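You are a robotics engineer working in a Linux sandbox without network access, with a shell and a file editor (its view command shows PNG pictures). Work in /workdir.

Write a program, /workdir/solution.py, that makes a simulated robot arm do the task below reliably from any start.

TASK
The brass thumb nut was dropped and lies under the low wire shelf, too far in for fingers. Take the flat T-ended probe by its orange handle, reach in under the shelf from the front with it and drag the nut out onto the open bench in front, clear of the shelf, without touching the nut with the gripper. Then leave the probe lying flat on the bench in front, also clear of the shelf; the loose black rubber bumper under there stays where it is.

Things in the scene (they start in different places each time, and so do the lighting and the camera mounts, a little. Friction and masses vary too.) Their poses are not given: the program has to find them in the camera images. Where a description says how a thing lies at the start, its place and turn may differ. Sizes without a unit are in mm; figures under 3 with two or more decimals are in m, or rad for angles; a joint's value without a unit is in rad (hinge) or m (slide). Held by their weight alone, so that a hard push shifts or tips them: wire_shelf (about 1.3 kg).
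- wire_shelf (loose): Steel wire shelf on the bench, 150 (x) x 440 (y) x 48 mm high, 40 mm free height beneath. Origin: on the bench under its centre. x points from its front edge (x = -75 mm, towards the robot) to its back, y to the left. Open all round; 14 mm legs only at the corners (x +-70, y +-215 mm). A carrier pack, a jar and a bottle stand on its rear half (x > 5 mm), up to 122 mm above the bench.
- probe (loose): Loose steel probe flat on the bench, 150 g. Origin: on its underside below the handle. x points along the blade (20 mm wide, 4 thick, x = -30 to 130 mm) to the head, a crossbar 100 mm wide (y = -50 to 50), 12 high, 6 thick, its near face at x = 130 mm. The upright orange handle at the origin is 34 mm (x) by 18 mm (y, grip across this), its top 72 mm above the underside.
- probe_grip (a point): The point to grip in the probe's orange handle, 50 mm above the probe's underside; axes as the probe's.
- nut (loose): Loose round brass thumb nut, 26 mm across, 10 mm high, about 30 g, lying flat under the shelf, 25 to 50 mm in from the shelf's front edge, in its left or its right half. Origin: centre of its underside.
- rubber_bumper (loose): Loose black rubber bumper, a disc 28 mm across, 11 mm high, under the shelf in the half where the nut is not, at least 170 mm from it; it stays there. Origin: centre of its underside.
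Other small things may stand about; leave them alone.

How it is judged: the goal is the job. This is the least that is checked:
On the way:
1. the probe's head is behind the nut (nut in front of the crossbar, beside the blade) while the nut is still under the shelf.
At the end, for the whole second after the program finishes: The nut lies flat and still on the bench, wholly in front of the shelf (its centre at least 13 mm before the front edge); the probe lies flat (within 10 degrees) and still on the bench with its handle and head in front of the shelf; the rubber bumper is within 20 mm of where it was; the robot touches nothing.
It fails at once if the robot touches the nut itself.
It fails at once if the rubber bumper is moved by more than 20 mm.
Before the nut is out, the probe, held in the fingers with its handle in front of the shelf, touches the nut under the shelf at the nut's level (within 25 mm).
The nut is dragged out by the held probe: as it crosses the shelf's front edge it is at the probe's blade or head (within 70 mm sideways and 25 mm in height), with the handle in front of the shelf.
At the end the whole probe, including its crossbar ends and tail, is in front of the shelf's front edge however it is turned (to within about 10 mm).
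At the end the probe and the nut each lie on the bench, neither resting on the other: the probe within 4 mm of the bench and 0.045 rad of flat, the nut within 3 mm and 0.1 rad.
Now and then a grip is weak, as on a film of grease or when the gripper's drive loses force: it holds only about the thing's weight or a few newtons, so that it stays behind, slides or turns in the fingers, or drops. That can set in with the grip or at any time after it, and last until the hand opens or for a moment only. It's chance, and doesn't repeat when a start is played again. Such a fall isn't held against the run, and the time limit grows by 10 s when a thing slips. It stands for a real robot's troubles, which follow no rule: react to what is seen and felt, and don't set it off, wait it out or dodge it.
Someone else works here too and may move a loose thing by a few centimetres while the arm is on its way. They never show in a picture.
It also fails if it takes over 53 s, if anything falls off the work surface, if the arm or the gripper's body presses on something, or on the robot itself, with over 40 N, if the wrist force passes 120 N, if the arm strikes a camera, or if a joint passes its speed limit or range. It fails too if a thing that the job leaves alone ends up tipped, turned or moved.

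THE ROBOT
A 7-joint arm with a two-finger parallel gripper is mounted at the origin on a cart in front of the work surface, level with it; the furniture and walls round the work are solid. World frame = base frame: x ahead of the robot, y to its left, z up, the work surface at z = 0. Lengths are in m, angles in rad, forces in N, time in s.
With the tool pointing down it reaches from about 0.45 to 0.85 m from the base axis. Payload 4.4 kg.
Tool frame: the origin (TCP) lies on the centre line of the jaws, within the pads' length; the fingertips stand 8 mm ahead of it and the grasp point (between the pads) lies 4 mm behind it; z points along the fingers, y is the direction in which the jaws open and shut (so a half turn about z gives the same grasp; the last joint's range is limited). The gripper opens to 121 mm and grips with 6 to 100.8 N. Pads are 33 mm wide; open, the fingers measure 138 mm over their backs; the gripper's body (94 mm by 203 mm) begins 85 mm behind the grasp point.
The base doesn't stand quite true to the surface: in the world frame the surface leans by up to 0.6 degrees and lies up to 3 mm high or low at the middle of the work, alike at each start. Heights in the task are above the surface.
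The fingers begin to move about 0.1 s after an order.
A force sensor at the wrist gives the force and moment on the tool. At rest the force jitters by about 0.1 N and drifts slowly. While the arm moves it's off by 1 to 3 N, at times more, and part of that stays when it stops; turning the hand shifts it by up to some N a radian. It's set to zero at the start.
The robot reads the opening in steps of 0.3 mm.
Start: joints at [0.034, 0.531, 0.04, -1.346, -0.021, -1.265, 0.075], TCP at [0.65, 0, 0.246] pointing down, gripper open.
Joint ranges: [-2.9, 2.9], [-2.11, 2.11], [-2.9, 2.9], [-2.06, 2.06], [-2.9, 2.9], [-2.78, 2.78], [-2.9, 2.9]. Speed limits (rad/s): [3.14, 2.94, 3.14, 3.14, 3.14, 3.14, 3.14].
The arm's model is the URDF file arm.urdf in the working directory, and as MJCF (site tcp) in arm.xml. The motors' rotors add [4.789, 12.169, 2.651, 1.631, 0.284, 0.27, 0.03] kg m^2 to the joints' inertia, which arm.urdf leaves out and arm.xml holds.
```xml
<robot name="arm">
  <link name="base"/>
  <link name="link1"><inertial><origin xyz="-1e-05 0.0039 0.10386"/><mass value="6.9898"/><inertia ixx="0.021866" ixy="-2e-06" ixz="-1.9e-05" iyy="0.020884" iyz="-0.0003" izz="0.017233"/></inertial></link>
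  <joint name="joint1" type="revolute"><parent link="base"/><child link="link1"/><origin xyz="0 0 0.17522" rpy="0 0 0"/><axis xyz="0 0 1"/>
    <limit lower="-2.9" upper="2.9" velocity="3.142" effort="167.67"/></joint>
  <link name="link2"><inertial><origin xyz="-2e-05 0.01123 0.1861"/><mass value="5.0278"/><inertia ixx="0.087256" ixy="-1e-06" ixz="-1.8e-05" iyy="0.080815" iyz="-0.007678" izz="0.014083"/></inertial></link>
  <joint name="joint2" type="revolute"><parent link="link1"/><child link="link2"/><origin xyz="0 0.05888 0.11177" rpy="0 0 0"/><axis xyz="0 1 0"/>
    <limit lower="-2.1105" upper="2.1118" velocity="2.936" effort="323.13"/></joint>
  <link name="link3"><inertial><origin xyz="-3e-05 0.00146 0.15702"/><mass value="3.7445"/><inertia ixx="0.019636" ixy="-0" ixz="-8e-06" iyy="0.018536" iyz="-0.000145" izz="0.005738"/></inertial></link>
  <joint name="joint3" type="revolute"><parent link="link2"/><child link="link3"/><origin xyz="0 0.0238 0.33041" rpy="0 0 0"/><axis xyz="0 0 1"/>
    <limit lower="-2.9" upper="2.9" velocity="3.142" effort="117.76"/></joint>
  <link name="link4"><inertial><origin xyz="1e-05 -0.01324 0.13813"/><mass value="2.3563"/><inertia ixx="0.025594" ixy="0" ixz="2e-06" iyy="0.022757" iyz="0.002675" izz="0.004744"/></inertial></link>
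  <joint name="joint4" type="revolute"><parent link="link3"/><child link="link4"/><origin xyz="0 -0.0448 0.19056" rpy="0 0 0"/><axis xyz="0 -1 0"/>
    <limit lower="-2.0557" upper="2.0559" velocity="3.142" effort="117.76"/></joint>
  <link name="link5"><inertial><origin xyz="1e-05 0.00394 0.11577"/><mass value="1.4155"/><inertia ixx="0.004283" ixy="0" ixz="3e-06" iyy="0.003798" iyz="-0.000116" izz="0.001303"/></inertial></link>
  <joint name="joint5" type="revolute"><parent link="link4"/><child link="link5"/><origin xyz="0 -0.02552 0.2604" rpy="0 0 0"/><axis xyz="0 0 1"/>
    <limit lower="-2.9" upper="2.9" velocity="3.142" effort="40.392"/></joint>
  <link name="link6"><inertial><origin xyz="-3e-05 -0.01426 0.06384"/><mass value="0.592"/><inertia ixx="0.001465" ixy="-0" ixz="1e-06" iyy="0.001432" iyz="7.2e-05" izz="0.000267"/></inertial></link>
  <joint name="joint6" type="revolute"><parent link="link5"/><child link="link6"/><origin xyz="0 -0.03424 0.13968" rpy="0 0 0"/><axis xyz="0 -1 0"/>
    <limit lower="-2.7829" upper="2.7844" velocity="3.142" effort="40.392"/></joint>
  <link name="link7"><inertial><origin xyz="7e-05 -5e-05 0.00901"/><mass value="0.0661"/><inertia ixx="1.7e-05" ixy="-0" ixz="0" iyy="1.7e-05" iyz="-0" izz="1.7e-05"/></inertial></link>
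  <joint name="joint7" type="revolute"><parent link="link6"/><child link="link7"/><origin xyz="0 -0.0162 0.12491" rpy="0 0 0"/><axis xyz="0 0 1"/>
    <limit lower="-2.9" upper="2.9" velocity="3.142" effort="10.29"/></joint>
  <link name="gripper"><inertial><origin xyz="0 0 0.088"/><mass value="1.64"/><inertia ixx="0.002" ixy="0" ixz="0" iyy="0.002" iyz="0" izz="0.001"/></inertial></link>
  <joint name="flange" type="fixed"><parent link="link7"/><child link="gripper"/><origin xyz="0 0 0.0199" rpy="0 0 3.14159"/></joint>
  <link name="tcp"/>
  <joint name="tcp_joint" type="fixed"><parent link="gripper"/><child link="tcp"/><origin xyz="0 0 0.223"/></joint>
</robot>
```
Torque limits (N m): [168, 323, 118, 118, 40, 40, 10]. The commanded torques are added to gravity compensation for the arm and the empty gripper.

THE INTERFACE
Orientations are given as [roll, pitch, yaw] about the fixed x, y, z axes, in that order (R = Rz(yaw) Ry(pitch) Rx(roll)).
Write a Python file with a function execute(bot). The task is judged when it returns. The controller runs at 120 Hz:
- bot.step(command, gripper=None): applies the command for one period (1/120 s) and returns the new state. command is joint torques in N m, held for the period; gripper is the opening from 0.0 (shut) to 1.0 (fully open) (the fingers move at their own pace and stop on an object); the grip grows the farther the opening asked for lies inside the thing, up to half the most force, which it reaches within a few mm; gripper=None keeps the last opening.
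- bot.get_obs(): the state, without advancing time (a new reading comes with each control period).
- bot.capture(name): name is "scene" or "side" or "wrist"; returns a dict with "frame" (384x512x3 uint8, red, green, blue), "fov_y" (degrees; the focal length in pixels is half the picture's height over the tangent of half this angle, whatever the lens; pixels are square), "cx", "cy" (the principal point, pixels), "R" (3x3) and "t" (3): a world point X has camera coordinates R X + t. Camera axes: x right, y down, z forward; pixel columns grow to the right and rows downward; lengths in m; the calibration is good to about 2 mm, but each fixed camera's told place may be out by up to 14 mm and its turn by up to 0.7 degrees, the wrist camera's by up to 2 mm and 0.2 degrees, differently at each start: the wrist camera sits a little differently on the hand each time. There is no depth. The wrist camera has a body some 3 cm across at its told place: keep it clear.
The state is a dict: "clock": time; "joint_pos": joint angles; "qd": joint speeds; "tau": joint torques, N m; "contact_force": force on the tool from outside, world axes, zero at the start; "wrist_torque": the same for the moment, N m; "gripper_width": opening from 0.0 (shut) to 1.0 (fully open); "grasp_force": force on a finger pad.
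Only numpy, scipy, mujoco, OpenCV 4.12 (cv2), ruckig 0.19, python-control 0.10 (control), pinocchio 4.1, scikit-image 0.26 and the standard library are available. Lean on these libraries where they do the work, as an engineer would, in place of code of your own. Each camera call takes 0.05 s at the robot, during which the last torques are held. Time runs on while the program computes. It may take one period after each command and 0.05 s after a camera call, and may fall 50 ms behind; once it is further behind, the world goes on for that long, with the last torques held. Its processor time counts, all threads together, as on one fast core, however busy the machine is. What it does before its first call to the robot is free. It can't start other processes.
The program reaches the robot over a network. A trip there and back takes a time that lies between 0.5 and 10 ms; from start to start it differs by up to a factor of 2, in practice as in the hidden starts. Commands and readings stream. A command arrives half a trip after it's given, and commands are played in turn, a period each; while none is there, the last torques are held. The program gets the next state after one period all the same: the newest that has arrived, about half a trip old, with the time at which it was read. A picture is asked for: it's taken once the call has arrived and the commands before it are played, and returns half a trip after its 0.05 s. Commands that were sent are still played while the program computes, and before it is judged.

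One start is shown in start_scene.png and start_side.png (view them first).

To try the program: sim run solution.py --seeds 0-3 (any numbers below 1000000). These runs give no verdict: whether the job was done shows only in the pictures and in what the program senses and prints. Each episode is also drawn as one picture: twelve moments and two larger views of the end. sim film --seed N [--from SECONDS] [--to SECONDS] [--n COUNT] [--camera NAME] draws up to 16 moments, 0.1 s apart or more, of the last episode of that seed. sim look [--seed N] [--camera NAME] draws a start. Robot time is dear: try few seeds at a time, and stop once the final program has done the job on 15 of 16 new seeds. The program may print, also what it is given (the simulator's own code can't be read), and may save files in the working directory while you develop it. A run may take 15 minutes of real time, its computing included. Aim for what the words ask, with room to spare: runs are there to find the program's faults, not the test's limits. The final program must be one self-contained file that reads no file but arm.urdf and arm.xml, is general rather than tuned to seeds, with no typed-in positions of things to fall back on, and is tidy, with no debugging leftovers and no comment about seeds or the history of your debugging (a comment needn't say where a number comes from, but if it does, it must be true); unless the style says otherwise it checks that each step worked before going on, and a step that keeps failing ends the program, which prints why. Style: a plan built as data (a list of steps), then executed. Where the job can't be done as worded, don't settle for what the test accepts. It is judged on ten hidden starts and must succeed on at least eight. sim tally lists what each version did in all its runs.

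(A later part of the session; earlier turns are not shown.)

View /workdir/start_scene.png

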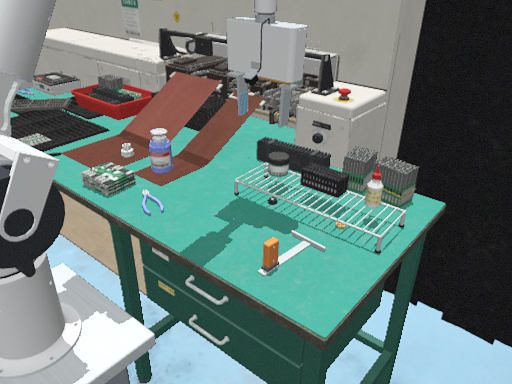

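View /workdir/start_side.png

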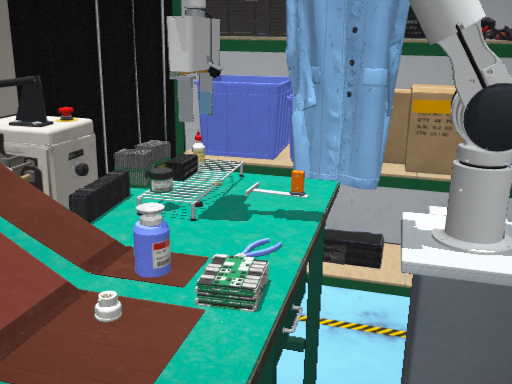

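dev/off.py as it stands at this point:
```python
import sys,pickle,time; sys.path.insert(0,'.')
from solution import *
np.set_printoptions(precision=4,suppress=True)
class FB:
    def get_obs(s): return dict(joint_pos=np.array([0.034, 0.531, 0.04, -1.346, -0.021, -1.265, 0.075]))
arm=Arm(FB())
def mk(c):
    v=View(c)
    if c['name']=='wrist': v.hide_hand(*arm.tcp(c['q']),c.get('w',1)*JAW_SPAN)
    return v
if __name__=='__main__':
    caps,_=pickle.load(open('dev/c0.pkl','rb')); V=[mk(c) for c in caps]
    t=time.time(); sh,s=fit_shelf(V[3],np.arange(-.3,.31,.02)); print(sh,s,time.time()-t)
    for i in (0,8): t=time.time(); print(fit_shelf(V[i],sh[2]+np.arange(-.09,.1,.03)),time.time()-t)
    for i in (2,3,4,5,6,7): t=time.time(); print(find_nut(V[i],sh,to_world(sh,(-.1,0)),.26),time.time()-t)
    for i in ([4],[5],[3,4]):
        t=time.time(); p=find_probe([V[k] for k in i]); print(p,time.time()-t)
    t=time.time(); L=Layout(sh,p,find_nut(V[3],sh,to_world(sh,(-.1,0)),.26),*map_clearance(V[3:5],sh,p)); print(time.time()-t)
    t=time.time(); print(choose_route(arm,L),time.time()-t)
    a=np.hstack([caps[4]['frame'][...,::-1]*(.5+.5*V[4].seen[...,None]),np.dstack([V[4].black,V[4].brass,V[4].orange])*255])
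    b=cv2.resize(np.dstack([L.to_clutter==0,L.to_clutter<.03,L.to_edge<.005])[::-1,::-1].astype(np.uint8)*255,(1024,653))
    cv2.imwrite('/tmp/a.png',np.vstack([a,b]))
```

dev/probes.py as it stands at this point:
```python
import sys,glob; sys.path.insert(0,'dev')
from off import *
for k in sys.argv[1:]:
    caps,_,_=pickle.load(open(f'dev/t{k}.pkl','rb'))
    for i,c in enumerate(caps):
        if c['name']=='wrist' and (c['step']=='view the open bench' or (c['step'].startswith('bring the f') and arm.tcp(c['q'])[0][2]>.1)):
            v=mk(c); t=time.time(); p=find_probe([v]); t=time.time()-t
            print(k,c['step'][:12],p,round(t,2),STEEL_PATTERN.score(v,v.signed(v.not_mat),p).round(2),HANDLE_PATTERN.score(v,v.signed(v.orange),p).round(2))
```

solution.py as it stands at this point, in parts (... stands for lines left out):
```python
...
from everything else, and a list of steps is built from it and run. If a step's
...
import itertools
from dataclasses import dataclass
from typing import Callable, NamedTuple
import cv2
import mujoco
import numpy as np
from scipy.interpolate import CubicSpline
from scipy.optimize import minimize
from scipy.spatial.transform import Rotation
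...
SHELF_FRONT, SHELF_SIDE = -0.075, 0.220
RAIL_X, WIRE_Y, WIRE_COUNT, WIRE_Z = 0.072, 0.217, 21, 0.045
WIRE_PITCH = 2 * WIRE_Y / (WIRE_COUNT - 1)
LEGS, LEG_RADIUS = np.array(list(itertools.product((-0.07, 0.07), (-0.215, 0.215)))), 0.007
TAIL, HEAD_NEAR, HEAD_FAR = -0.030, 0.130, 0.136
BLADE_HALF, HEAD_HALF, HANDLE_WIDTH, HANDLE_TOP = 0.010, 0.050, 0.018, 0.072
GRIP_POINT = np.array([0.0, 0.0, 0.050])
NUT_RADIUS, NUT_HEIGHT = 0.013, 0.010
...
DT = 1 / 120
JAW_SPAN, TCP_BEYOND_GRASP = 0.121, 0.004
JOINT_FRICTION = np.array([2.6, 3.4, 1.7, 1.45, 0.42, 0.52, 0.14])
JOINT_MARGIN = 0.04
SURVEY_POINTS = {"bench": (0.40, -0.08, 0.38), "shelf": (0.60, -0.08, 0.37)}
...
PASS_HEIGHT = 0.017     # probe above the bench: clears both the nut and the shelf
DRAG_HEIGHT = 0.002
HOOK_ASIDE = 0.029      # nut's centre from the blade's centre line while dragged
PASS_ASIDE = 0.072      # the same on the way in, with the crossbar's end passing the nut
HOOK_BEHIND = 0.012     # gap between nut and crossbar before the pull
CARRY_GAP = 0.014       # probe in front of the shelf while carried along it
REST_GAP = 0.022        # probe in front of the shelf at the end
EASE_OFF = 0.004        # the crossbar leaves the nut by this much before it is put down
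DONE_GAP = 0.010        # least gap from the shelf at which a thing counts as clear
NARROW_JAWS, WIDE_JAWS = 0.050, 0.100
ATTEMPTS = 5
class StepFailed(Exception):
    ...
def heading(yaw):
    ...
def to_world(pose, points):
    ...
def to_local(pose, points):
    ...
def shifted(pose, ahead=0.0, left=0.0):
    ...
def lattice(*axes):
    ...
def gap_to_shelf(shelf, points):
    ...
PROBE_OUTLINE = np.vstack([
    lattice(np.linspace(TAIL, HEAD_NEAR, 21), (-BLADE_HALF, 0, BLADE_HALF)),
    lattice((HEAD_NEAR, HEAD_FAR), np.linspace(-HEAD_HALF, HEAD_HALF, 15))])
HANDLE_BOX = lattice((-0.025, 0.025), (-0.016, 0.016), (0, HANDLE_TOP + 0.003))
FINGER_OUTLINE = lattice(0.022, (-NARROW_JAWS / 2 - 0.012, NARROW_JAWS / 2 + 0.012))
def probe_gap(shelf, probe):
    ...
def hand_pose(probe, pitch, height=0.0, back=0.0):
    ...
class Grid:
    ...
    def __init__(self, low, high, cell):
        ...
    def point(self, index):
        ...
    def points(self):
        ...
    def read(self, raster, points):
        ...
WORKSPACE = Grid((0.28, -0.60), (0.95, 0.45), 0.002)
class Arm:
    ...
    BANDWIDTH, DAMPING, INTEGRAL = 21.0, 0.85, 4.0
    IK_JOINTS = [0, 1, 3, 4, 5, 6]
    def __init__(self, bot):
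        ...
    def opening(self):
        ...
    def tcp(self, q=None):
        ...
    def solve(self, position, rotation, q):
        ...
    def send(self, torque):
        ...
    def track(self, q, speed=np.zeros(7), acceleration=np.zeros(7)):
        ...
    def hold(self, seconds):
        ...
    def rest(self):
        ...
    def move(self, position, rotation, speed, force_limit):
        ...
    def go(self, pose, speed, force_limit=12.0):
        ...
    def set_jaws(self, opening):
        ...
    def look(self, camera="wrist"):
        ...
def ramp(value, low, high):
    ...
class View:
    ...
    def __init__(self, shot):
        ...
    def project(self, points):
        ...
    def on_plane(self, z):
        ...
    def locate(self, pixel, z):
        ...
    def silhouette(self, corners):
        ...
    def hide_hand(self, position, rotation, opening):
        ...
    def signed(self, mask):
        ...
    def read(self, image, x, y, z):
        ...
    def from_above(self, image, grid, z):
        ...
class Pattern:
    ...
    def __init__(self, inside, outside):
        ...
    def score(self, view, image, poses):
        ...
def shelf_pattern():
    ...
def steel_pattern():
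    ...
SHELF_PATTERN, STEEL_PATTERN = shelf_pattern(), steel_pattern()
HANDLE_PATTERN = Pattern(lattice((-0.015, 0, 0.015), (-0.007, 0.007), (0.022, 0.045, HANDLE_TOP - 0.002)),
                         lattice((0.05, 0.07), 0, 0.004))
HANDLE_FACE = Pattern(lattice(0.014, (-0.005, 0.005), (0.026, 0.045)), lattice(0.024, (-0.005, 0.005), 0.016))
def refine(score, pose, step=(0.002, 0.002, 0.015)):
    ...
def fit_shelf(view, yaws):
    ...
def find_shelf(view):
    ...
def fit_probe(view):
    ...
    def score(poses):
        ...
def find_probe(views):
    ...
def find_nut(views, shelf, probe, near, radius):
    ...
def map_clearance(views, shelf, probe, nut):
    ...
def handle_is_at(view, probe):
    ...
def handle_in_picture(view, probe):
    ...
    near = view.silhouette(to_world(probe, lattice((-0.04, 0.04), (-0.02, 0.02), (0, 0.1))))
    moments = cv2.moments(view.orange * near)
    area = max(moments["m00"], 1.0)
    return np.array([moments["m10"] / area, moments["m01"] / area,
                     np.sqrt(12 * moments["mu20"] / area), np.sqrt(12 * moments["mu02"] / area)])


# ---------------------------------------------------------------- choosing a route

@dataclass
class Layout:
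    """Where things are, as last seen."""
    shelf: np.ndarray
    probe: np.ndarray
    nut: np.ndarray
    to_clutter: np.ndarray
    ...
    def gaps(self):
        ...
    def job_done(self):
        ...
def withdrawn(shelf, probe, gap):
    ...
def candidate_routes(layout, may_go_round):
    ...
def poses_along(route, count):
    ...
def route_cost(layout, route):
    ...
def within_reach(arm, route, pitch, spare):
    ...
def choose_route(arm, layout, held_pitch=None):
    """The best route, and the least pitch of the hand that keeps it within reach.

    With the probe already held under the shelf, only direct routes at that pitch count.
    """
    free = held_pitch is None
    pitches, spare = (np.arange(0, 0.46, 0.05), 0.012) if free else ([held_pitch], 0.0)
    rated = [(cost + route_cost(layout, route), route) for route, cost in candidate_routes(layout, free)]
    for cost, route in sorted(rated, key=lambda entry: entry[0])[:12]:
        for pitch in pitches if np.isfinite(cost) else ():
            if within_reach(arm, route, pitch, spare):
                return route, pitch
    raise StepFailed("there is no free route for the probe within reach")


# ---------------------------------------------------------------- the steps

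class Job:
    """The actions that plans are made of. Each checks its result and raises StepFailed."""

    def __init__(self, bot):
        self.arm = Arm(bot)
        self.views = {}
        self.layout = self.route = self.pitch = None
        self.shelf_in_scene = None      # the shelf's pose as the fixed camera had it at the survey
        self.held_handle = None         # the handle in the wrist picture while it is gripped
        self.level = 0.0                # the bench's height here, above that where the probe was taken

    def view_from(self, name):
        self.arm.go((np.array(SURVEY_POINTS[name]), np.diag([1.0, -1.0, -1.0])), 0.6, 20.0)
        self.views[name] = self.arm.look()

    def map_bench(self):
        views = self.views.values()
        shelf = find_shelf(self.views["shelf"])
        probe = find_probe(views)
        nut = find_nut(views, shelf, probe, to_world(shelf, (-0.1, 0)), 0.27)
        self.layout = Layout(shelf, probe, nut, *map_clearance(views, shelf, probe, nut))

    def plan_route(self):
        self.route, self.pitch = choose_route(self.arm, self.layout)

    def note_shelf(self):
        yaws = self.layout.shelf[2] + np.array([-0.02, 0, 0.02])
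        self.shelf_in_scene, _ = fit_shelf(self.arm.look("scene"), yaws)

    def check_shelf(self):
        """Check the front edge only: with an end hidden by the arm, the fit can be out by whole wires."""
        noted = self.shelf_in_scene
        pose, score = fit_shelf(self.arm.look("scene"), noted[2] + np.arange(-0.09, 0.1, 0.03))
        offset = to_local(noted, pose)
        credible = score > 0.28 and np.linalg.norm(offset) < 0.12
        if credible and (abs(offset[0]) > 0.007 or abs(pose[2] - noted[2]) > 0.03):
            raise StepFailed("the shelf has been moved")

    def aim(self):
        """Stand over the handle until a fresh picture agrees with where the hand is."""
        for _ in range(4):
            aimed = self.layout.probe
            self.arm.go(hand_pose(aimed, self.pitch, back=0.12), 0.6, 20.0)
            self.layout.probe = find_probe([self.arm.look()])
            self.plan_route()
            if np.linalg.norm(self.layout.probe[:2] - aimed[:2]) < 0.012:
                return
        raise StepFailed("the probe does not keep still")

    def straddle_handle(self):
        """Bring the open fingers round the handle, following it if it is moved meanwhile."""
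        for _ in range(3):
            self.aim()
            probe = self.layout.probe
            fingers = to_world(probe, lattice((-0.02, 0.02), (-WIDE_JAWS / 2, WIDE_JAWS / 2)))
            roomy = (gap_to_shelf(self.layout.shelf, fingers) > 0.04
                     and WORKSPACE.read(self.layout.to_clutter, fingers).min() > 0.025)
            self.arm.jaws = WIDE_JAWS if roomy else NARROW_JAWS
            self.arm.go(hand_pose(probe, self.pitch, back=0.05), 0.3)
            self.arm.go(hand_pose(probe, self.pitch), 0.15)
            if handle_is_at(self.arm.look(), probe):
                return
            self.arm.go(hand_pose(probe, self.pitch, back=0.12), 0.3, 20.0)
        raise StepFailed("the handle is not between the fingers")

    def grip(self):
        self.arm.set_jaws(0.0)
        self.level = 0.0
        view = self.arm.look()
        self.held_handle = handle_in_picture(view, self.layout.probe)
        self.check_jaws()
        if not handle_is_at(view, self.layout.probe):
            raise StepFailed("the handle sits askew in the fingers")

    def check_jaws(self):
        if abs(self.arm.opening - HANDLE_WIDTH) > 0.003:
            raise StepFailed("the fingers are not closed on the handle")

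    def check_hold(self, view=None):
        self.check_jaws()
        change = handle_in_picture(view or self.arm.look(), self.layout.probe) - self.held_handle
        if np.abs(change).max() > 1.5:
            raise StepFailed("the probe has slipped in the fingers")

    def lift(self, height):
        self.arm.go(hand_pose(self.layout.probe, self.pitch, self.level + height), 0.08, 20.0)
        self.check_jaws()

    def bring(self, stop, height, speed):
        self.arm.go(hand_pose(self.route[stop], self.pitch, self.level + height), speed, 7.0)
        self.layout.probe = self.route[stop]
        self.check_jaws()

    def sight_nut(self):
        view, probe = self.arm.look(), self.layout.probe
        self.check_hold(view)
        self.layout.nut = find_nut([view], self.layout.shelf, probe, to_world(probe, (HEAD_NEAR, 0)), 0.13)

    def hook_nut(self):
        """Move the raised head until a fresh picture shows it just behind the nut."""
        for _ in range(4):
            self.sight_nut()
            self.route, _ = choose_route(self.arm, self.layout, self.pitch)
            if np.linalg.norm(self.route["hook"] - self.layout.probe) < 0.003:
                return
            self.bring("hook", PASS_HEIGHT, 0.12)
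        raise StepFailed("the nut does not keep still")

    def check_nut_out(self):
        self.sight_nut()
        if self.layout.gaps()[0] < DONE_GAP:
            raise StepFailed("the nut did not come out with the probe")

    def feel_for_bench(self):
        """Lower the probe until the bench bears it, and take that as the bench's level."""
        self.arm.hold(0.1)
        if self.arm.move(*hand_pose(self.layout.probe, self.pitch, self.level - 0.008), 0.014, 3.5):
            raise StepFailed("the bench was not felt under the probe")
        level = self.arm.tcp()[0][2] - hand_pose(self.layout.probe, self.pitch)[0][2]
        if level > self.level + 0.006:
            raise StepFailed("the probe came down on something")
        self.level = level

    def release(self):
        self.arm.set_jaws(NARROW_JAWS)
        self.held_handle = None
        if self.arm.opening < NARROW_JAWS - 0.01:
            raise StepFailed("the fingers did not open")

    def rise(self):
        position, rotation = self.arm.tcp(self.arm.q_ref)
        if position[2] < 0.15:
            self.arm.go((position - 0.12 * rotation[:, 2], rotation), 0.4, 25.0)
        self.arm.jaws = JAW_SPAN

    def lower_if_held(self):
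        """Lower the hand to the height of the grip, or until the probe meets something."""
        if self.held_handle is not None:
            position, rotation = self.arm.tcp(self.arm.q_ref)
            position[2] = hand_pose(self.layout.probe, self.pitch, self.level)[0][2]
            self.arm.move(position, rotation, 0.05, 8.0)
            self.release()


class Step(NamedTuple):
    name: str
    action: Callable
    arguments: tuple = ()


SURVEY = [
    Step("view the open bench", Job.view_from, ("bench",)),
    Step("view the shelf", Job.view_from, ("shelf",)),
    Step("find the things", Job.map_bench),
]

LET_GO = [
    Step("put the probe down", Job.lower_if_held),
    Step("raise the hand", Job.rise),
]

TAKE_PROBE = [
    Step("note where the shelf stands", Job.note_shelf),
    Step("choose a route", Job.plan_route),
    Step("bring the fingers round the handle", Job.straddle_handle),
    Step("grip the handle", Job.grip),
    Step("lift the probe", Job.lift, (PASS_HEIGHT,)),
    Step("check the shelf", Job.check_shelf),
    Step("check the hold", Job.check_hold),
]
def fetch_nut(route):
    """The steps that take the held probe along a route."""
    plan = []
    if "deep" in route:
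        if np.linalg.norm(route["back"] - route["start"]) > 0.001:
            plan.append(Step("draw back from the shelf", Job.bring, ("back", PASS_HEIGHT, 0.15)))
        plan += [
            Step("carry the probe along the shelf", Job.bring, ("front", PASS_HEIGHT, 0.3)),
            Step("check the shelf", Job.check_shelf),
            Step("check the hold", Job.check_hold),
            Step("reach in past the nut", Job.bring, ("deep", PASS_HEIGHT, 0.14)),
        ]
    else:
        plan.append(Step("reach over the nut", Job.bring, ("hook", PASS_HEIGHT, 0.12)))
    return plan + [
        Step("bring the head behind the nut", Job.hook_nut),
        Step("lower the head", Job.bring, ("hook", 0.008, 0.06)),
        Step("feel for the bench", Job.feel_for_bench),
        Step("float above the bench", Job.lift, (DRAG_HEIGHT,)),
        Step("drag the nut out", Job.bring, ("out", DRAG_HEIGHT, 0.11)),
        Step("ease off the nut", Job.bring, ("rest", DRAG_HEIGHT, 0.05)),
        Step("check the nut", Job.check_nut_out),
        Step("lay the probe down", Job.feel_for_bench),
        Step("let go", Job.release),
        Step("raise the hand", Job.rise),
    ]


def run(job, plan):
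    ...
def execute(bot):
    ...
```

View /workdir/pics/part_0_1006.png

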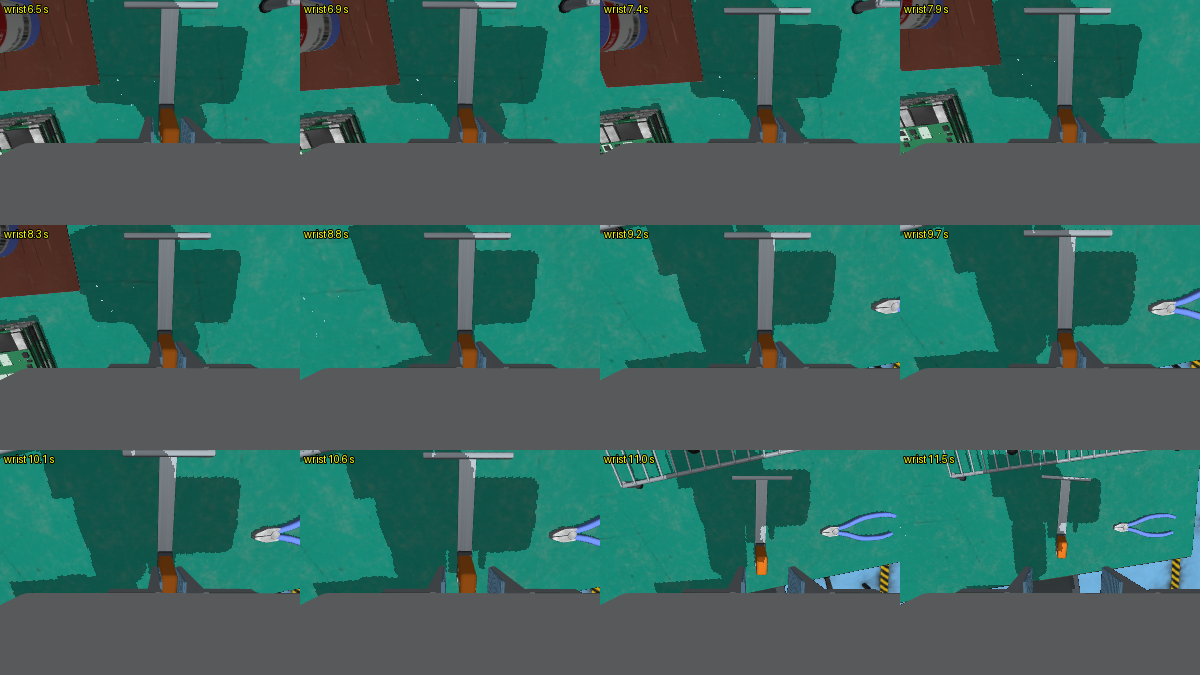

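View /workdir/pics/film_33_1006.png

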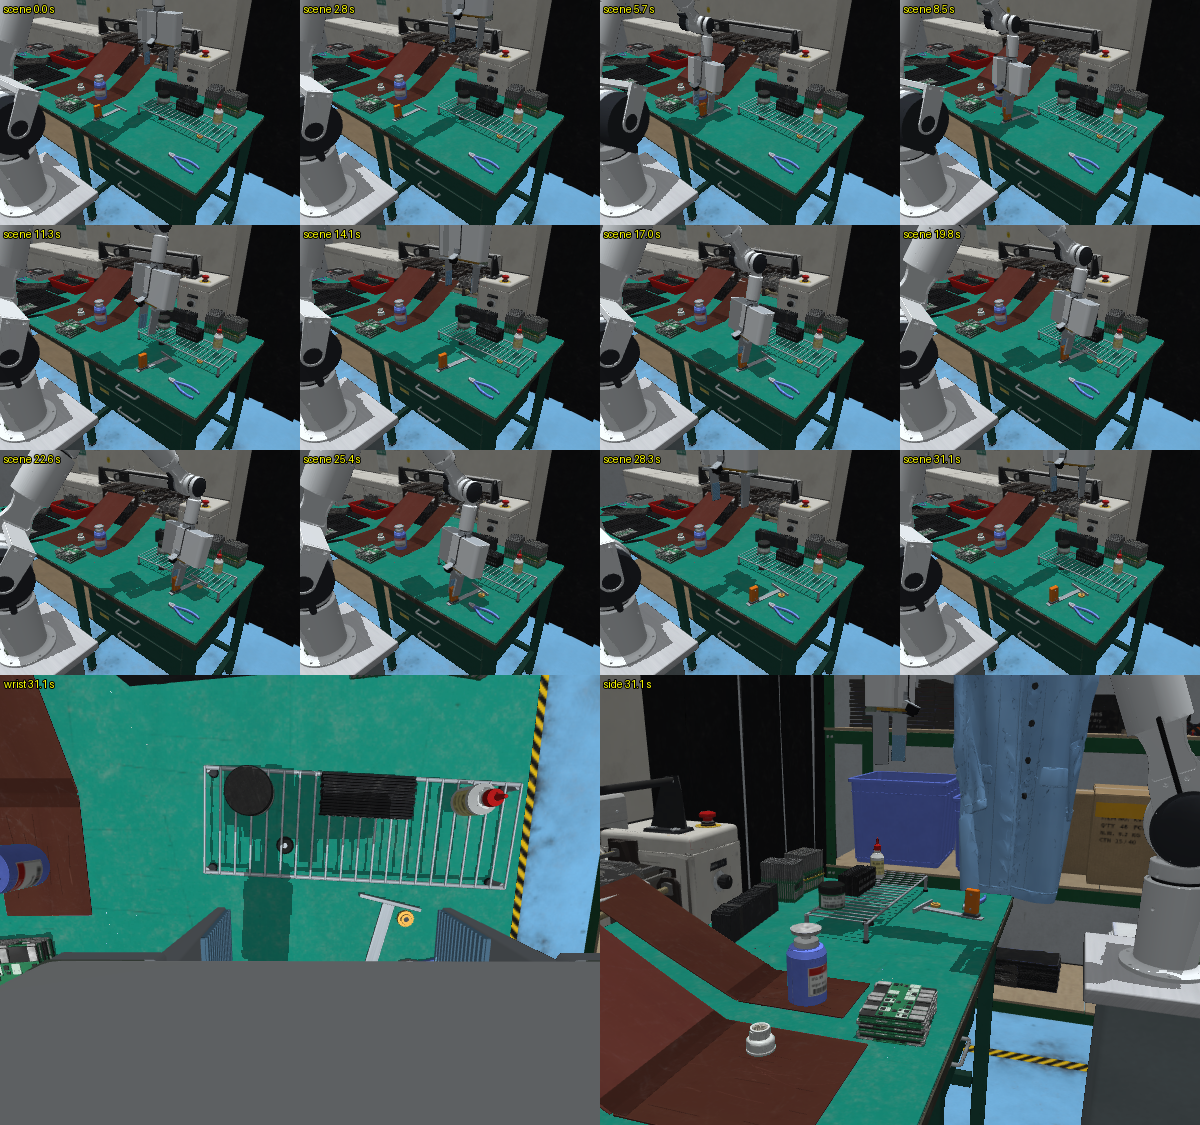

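```bash
cd /workdir && cat > dev/blade.py <<'E'
import sys; sys.path.insert(0,'dev')
from off import *
def edges(v,roi):
    m=cv2.moments(v.not_mat*roi); rows=roi.any(axis=1).sum(); w=m['m00']/rows; c=m['m10']/m['m00']
    return np.array([c-w/2,c+w/2])
for k in map(int,sys.argv[1:]):
    caps,_,_=pickle.load(open(f'dev/t{k}.pkl','rb')); out=[]
    for c in caps:
        if c['name']!='wrist' or c['step'] not in('grip the handle','check the hold'): continue
        v=mk(c); P,R=arm.tcp(c['q']); held=np.array([*(P-.004*R[:,2])[:2],np.arctan2(R[1,0],R[0,0])])
        if c['step'].startswith('grip'):
            roi=v.silhouette(to_world(held,lattice((.06,.095),(-.016,.016),.004))); ref=edges(v,roi); out.append('|')
        else: out.append(str((edges(v,roi)-ref).round(1)))
    print(k,*out)
E
python dev/blade.py 0 1 2 $(seq 4 21) 23
```

```text
0 | [0.  0.1] [-0.  -0.1]
1 | [-0. -0.] [-0. -0.]
2 | [-0. -0.] [-0.1 -0.1]
4 | [-0.  -0.1] [ 0.  -0.3]
5 | [-0.  0.] [-0.  -0.1]
6 | [-0.7  0.2] [-0.5  0. ]
7 | [-1.1 -3. ] | [-0. -0.] [ 0.  -0.1]
8 | [-0.1 -0.1] [-0.3 -0.3]
9 | [-0.6 -0. ] [-0.8 -0. ]
10 | [-0.6 -0.1] [-0.9  0.1] | [-0.5 -0.1]
11 | [0. 0.] [-0.1 -0. ] | [0. 0.]
12 | [-0.  -0.1] [ 0.5 -1.3] | [ 0. -0.] [ 0. -0.]
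13 | [-0. -0.] [-0.   0.1] | [-0.2  0.1]
14 | [-0. -0.] [-0.   0.1]
15 | [-0. -0.] [-0. -0.]
16 | [-0.4 -0.1] [-0.1 -0.1]
17 | [ 0. -0.] [0.1 0.1]
18 | [-0.  -0.2] [-0.1 -0.3]
19 | [ 0.  -0.1] [-0.  0.]
20 | [-0.1  0. ] [-0.2 -0.1]
21 | [-1.3 -3.3] | [-0.  0.] [-0.   0.1] | [0.2 0.3]
23 | [-0.1 -0.3] [-0.3 -0.6]
```

```bash
cd /workdir && python - <<'E'
exec(open('dev/ed.py').read())
rep('''

# ---------------------------------------------------------------- choosing a route''','''

def blade_in_picture(view, window):
    """Columns of the blade's two edges within a window of the picture."""
    moments = cv2.moments(view.not_mat * (1 - view.orange) * window)
    area = max(moments["m00"], 1.0)
    return moments["m10"] / area + np.array([-0.5, 0.5]) * area / window.any(axis=1).sum()


class Hold:
    """How the probe looked to the wrist camera when it was gripped."""

    TOLERANCE = 1.5     # pixels

    def __init__(self, view, layout):
        self.handle = handle_in_picture(view, layout.probe)
        self.window = view.silhouette(to_world(layout.probe, lattice((0.06, 0.095), (-0.016, 0.016), 0.004)))
        self.blade = blade_in_picture(view, self.window) if self.blade_in_open(layout) else None

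    @staticmethod
    def blade_in_open(layout):
        return probe_gap(layout.shelf, layout.probe) > -0.02

    def has_slipped(self, view, layout):
        """Sliding and tilting can cancel at the handle, so the blade is compared too unless wires cover it."""
        change = handle_in_picture(view, layout.probe) - self.handle
        if self.blade is not None and self.blade_in_open(layout):
            change = np.append(change, blade_in_picture(view, self.window) - self.blade)
        return np.abs(change).max() > self.TOLERANCE


# ---------------------------------------------------------------- choosing a route''')
rep('''        self.held_handle = None         # the handle in the wrist picture while it is gripped
''','''        self.hold = None                # set while the probe is gripped
''')
rep('self.held_handle = handle_in_picture(view, self.layout.probe)','self.hold = Hold(view, self.layout)')
rep('''        change = handle_in_picture(view or self.arm.look(), self.layout.probe) - self.held_handle
        if np.abs(change).max() > 1.5:
''','''        if self.hold.has_slipped(view or self.arm.look(), self.layout):
''')
rep('        self.held_handle = None\n','        self.hold = None\n')
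rep('if self.held_handle is not None','if self.hold is not None')
save()
E
grep -n held_handle solution.py; awk 'length>115' solution.py
sim run solution.py --seeds 2000-2007 | tee /tmp/f2.txt | grep -v -e drawn -e printed:
```

```text
seed 2000: ran (20.62 s, 0.66 s of it while the program computed)
  peaks (forces smoothed over 0.04 s; joint_speed as a share of its limit): {'wrist_N': 11.77, 'joint_speed': 0.31}; upsets: ['probe was moved 18 mm at 3.4 s']
    At 15.4 s, check the nut: the probe has slipped in the fingers.
    Done: the nut lies 32 mm and the probe 22 mm clear of the shelf.
seed 2001: ran (20.82 s, 0.45 s of it while the program computed)
  peaks (forces smoothed over 0.04 s; joint_speed as a share of its limit): {'wrist_N': 8.8, 'joint_speed': 0.34}
    Done: the nut lies 64 mm and the probe 23 mm clear of the shelf.
seed 2002: ran (20.81 s, 0.53 s of it while the program computed)
  peaks (forces smoothed over 0.04 s; joint_speed as a share of its limit): {'wrist_N': 9.56, 'joint_speed': 0.31}
    Done: the nut lies 32 mm and the probe 23 mm clear of the shelf.
seed 2003: ran (20.06 s, 0.46 s of it while the program computed)
  peaks (forces smoothed over 0.04 s; joint_speed as a share of its limit): {'wrist_N': 8.69, 'joint_speed': 0.32}
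    Done: the nut lies 31 mm and the probe 22 mm clear of the shelf.
seed 2004: ran (20.62 s, 0.53 s of it while the program computed)
  peaks (forces smoothed over 0.04 s; joint_speed as a share of its limit): {'wrist_N': 11.33, 'joint_speed': 0.31}; upsets: ['probe was moved 35 mm at 3.3 s']
    Done: the nut lies 32 mm and the probe 22 mm clear of the shelf.
seed 2005: ran (18.12 s, 0.58 s of it while the program computed)
  peaks (forces smoothed over 0.04 s; joint_speed as a share of its limit): {'wrist_N': 10.07, 'joint_speed': 0.31}; upsets: ['probe was moved 27 mm at 3.5 s']
    Done: the nut lies 37 mm and the probe 22 mm clear of the shelf.
seed 2006: ran (19.87 s, 0.52 s of it while the program computed)
  peaks (forces smoothed over 0.04 s; joint_speed as a share of its limit): {'wrist_N': 8.15, 'joint_speed': 0.31}; upsets: ['probe was moved 24 mm at 3.3 s']
    Done: the nut lies 34 mm and the probe 23 mm clear of the shelf.
seed 2007: ran (20.04 s, 0.42 s of it while the program computed)
  peaks (forces smoothed over 0.04 s; joint_speed as a share of its limit): {'wrist_N': 8.8, 'joint_speed': 0.31}; upsets: ['probe was moved 34 mm at 3.2 s']
    Done: the nut lies 33 mm and the probe 23 mm clear of the shelf.
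8 run
```

```bash
cd /workdir && sim run solution.py --seeds 2008-2015 | tee /tmp/f3.txt | grep -v -e drawn -e printed:
python - <<'E'
import cv2,numpy as np,re
f=re.findall(r'seed (\d+) drawn, picture: (\S+)',open('/tmp/f2.txt').read()+open('/tmp/f3.txt').read())
T=[]
for s,p in f:
    im=cv2.imread(p); t=np.vstack([np.hstack([im[:225,:300],im[450:675,900:]]),im[690:975,:600]]); cv2.putText(t,s,(250,250),0,.7,(0,255,255),2); T.append(t)
for n,k in (('a',0),('b',8)): cv2.imwrite(f'/tmp/{n}.png',np.vstack([np.hstack(T[k+i:k+i+3]+[T[0]*0]*(i==6)*1)[:,:1800] if i<6 else np.hstack(T[k+6:k+8]+[T[0]*0]) for i in (0,3,6)]))
E
sim film --seed 2000 --from 12.5 --to 16.5 --n 8 --camera wrist; sim tally solution.py
```

View /tmp/a.png

View /tmp/b.png

```text
seed 2008: ran (20.91 s, 0.52 s of it while the program computed)
  peaks (forces smoothed over 0.04 s; joint_speed as a share of its limit): {'wrist_N': 10.06, 'joint_speed': 0.31}
    Done: the nut lies 32 mm and the probe 22 mm clear of the shelf.
seed 2009: ran (22.27 s, 0.47 s of it while the program computed)
  peaks (forces smoothed over 0.04 s; joint_speed as a share of its limit): {'wrist_N': 8.93, 'joint_speed': 0.32}; upsets: ['probe was moved 31 mm at 3.3 s']
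    Done: the nut lies 64 mm and the probe 24 mm clear of the shelf.
seed 2010: ran (20.08 s, 0.62 s of it while the program computed)
  peaks (forces smoothed over 0.04 s; joint_speed as a share of its limit): {'wrist_N': 9.74, 'joint_speed': 0.32}
    Done: the nut lies 32 mm and the probe 22 mm clear of the shelf.
seed 2011: ran (21.05 s, 0.55 s of it while the program computed)
  peaks (forces smoothed over 0.04 s; joint_speed as a share of its limit): {'wrist_N': 11.93, 'joint_speed': 0.31}; upsets: ['probe was moved 30 mm at 3.4 s']
    Done: the nut lies 33 mm and the probe 23 mm clear of the shelf.
seed 2012: ran (19.62 s, 0.53 s of it while the program computed)
  peaks (forces smoothed over 0.04 s; joint_speed as a share of its limit): {'wrist_N': 9.56, 'joint_speed': 0.31}
    Done: the nut lies 32 mm and the probe 23 mm clear of the shelf.
seed 2013: ran (21.18 s, 0.5 s of it while the program computed)
  peaks (forces smoothed over 0.04 s; joint_speed as a share of its limit): {'wrist_N': 7.39, 'joint_speed': 0.35}; upsets: ['probe was moved 24 mm at 3.3 s']
    Done: the nut lies 35 mm and the probe 22 mm clear of the shelf.
seed 2014: ran (21.33 s, 0.53 s of it while the program computed)
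  peaks (forces smoothed over 0.04 s; joint_speed as a share of its limit): {'wrist_N': 9.73, 'joint_speed': 0.34}; upsets: ['probe was moved 28 mm at 3.5 s']
    Done: the nut lies 31 mm and the probe 23 mm clear of the shelf.
seed 2015: ran (20.26 s, 0.45 s of it while the program computed)
  peaks (forces smoothed over 0.04 s; joint_speed as a share of its limit): {'wrist_N': 10.13, 'joint_speed': 0.31}; upsets: ['probe was moved 31 mm at 3.4 s']
    Done: the nut lies 32 mm and the probe 22 mm clear of the shelf.
8 run
picture: /workdir/pics/part_2_2000.png
version 1, dev/collect.py: 1 runs, on seeds 0; peak wrist force 2 N, highest fall 0 mm, largest shift of a thing to be left alone 0 mm
version 2, dev/trace.py: 17 runs, on seeds 0,10-17,20-25,29; peak wrist force 17 N, highest fall 0 mm, largest shift of a thing to be left alone 0 mm
version 3, dev/fault.py: 7 runs, on seeds 1-2,4-5,9,29; peak wrist force 11 N, highest fall 0 mm, largest shift of a thing to be left alone 0 mm
version 4, solution.py: 8 runs, on seeds 1000-1007; peak wrist force 32 N, highest fall 0 mm, largest shift of a thing to be left alone 0 mm
version 5, solution.py as it stands: 16 runs, on seeds 2000-2015; peak wrist force 12 N, highest fall 0 mm, largest shift of a thing to be left alone 0 mm
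```

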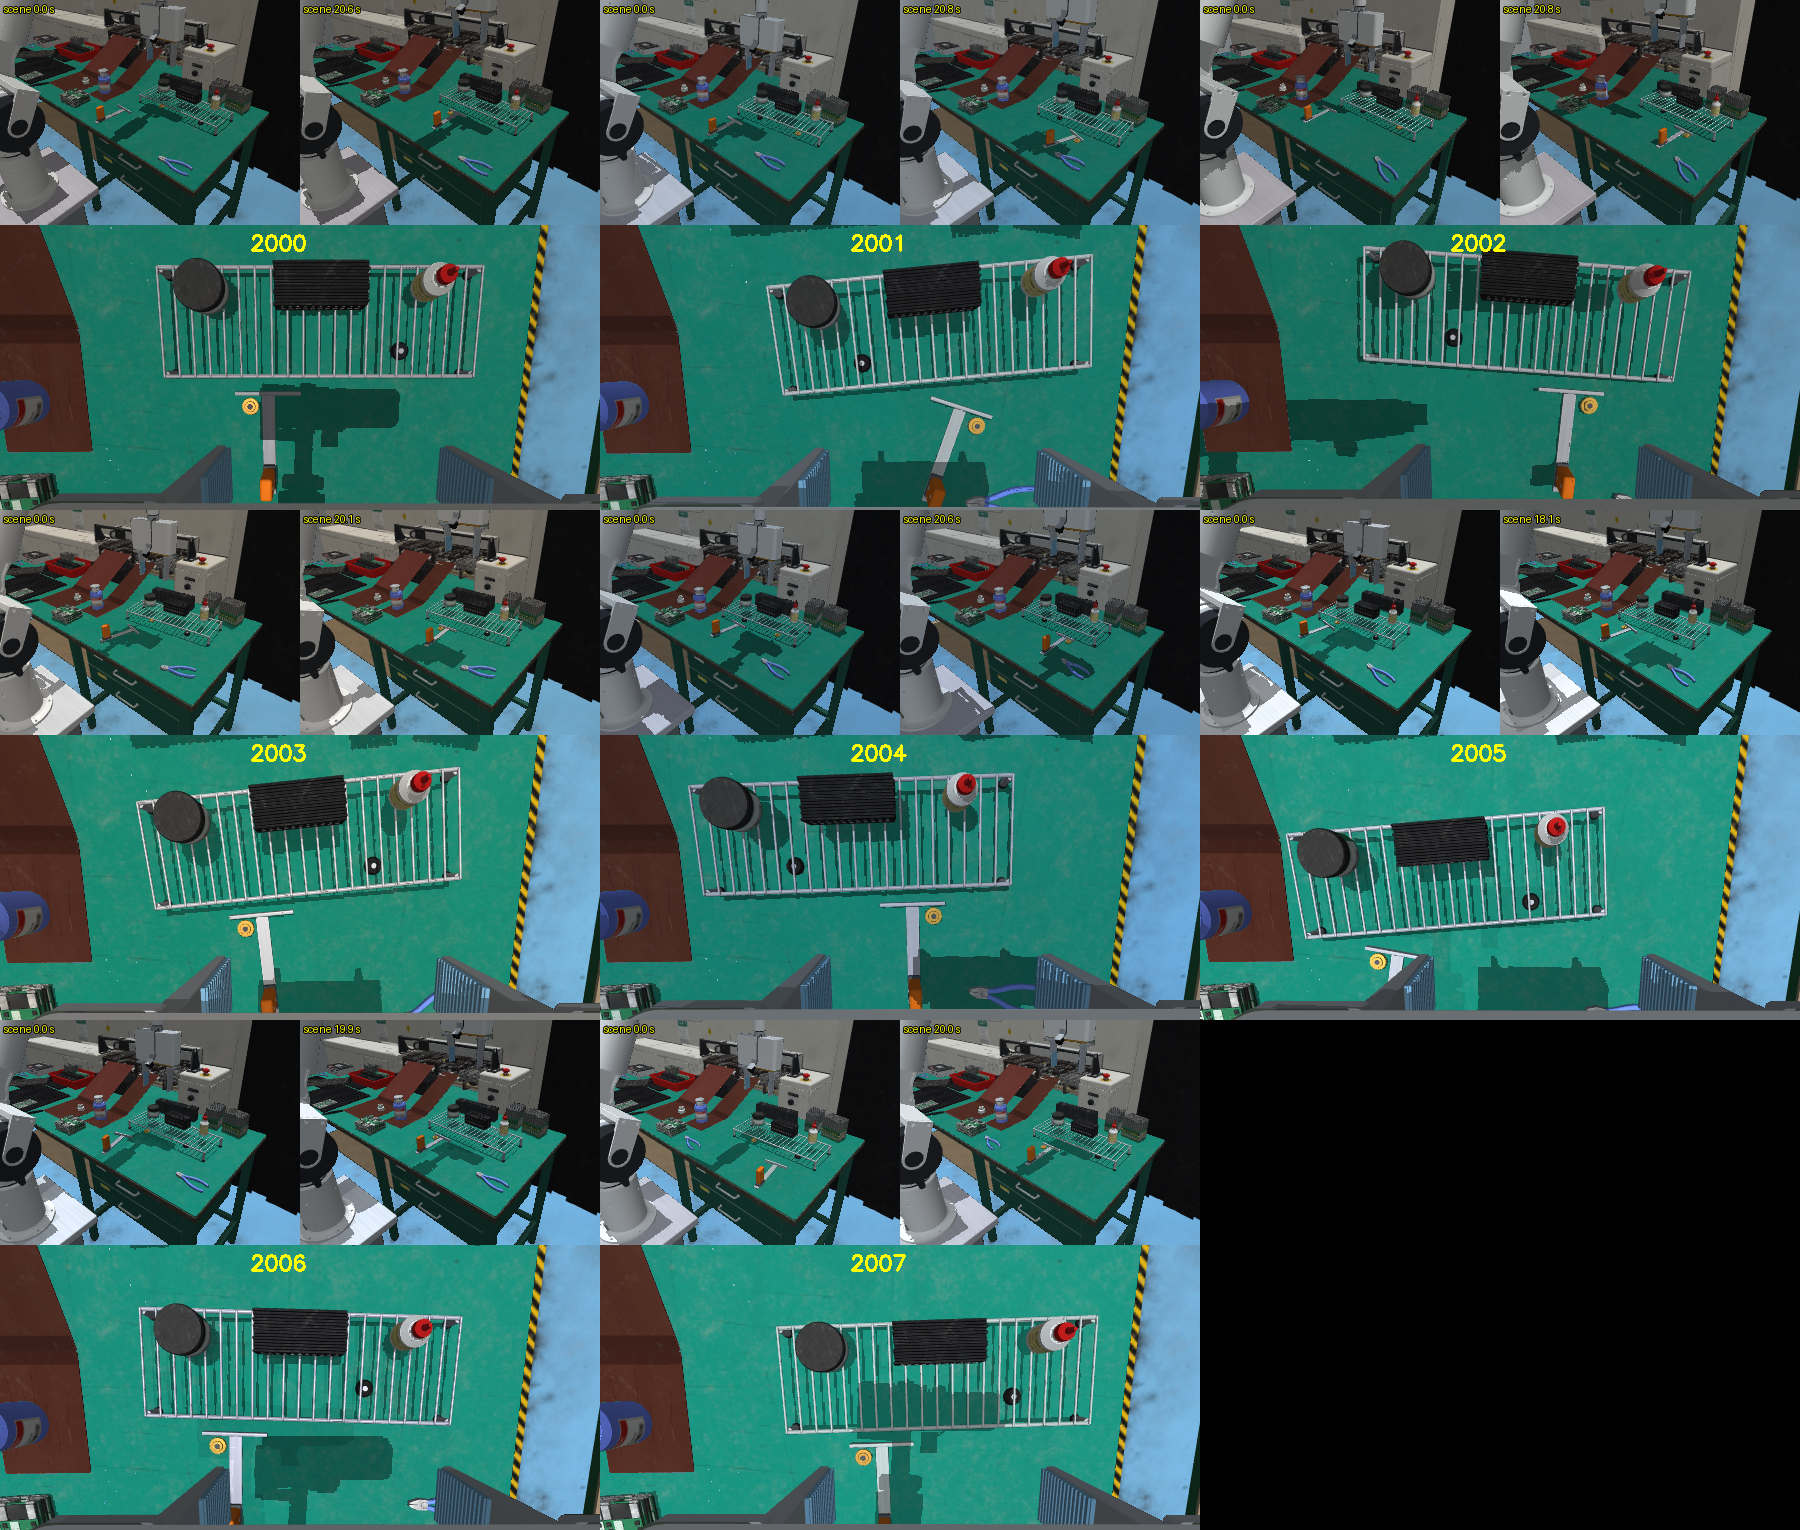

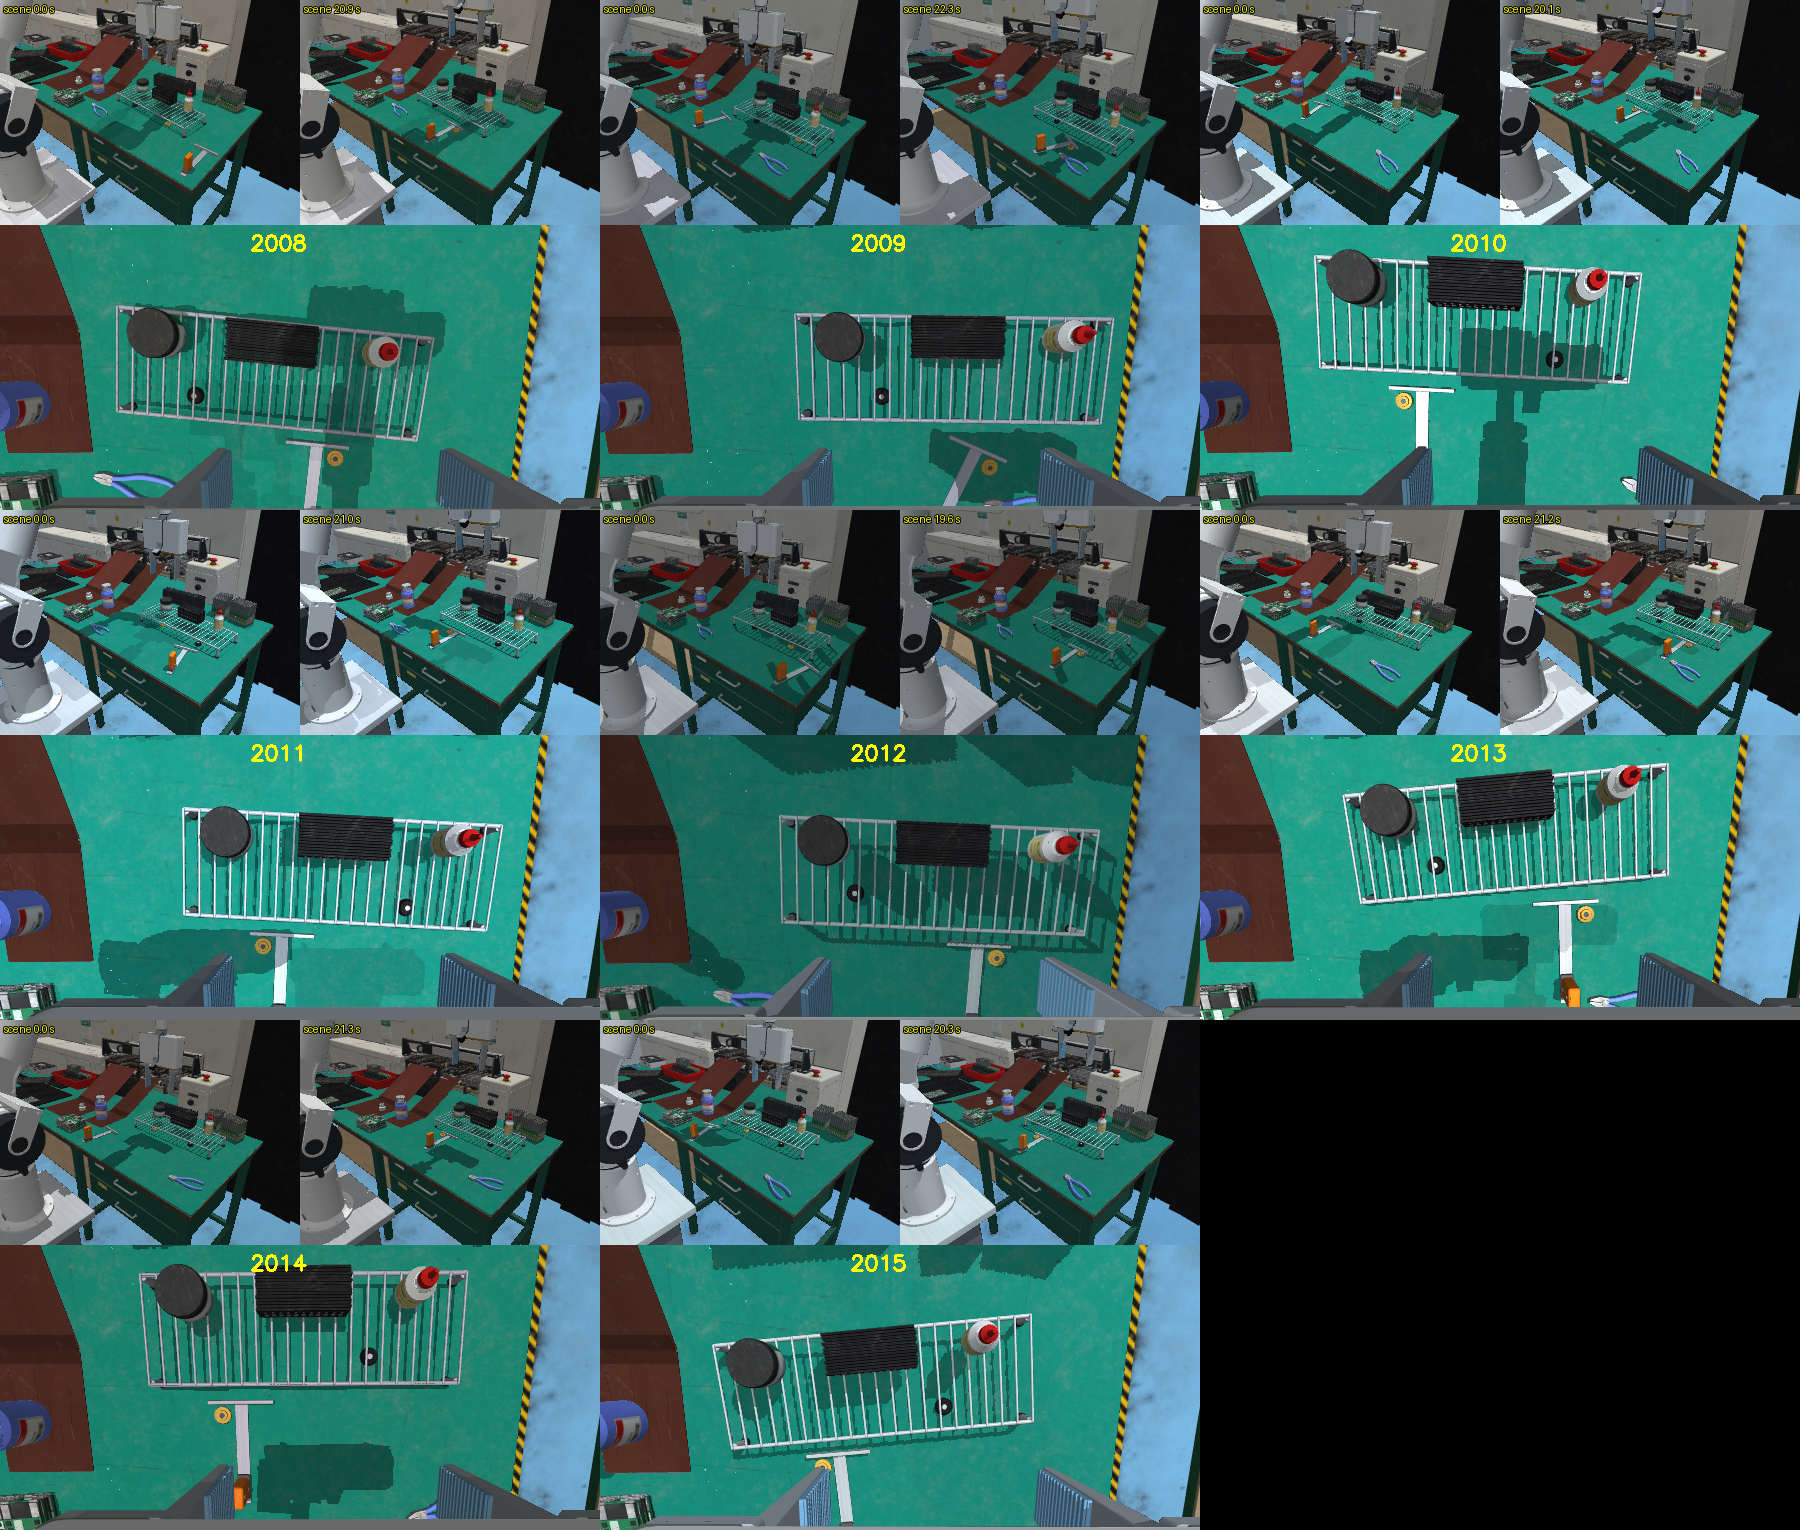

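View /workdir/pics/part_2_2000.png

```bash
cd /workdir && grep -c "was moved" /tmp/f2.txt /tmp/f3.txt; grep -n -i -E "seed|debug|open\(|print" solution.py; rm -rf __pycache__ dev/__pycache__; wc -l solution.py
```

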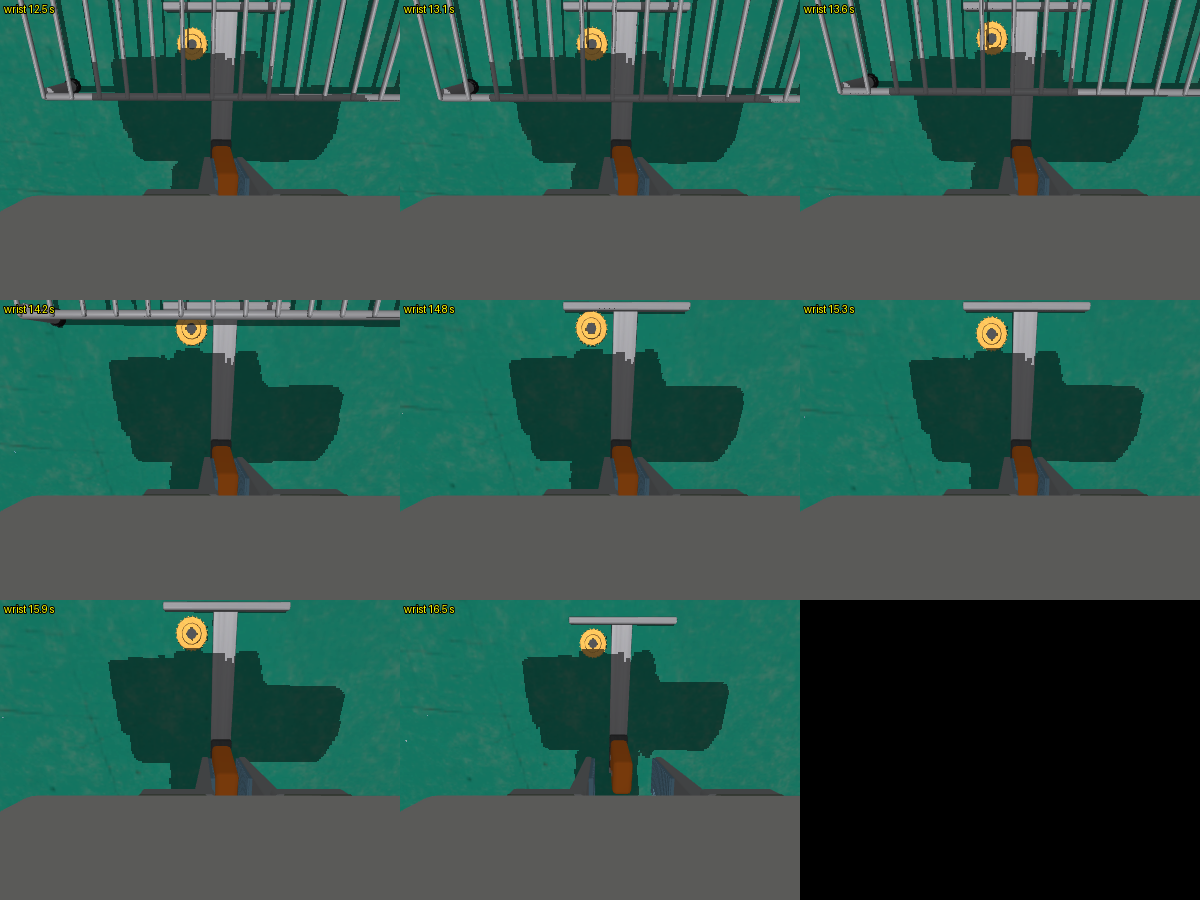

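```text
/tmp/f2.txt:5
/tmp/f3.txt:5
499:        self.blade = blade_in_picture(view, self.window) if self.blade_in_open(layout) else None
502:    def blade_in_open(layout):
508:        if self.blade is not None and self.blade_in_open(layout):
824:                print(f"Done: the nut lies {nut_mm} mm and the probe {probe_mm} mm clear of the shelf.")
831:            print(f"At {job.arm.state['clock']:.1f} s, {trouble}.")
832:    print(f"Giving up after {ATTEMPTS} attempts; {trouble}.")
832 solution.py
```

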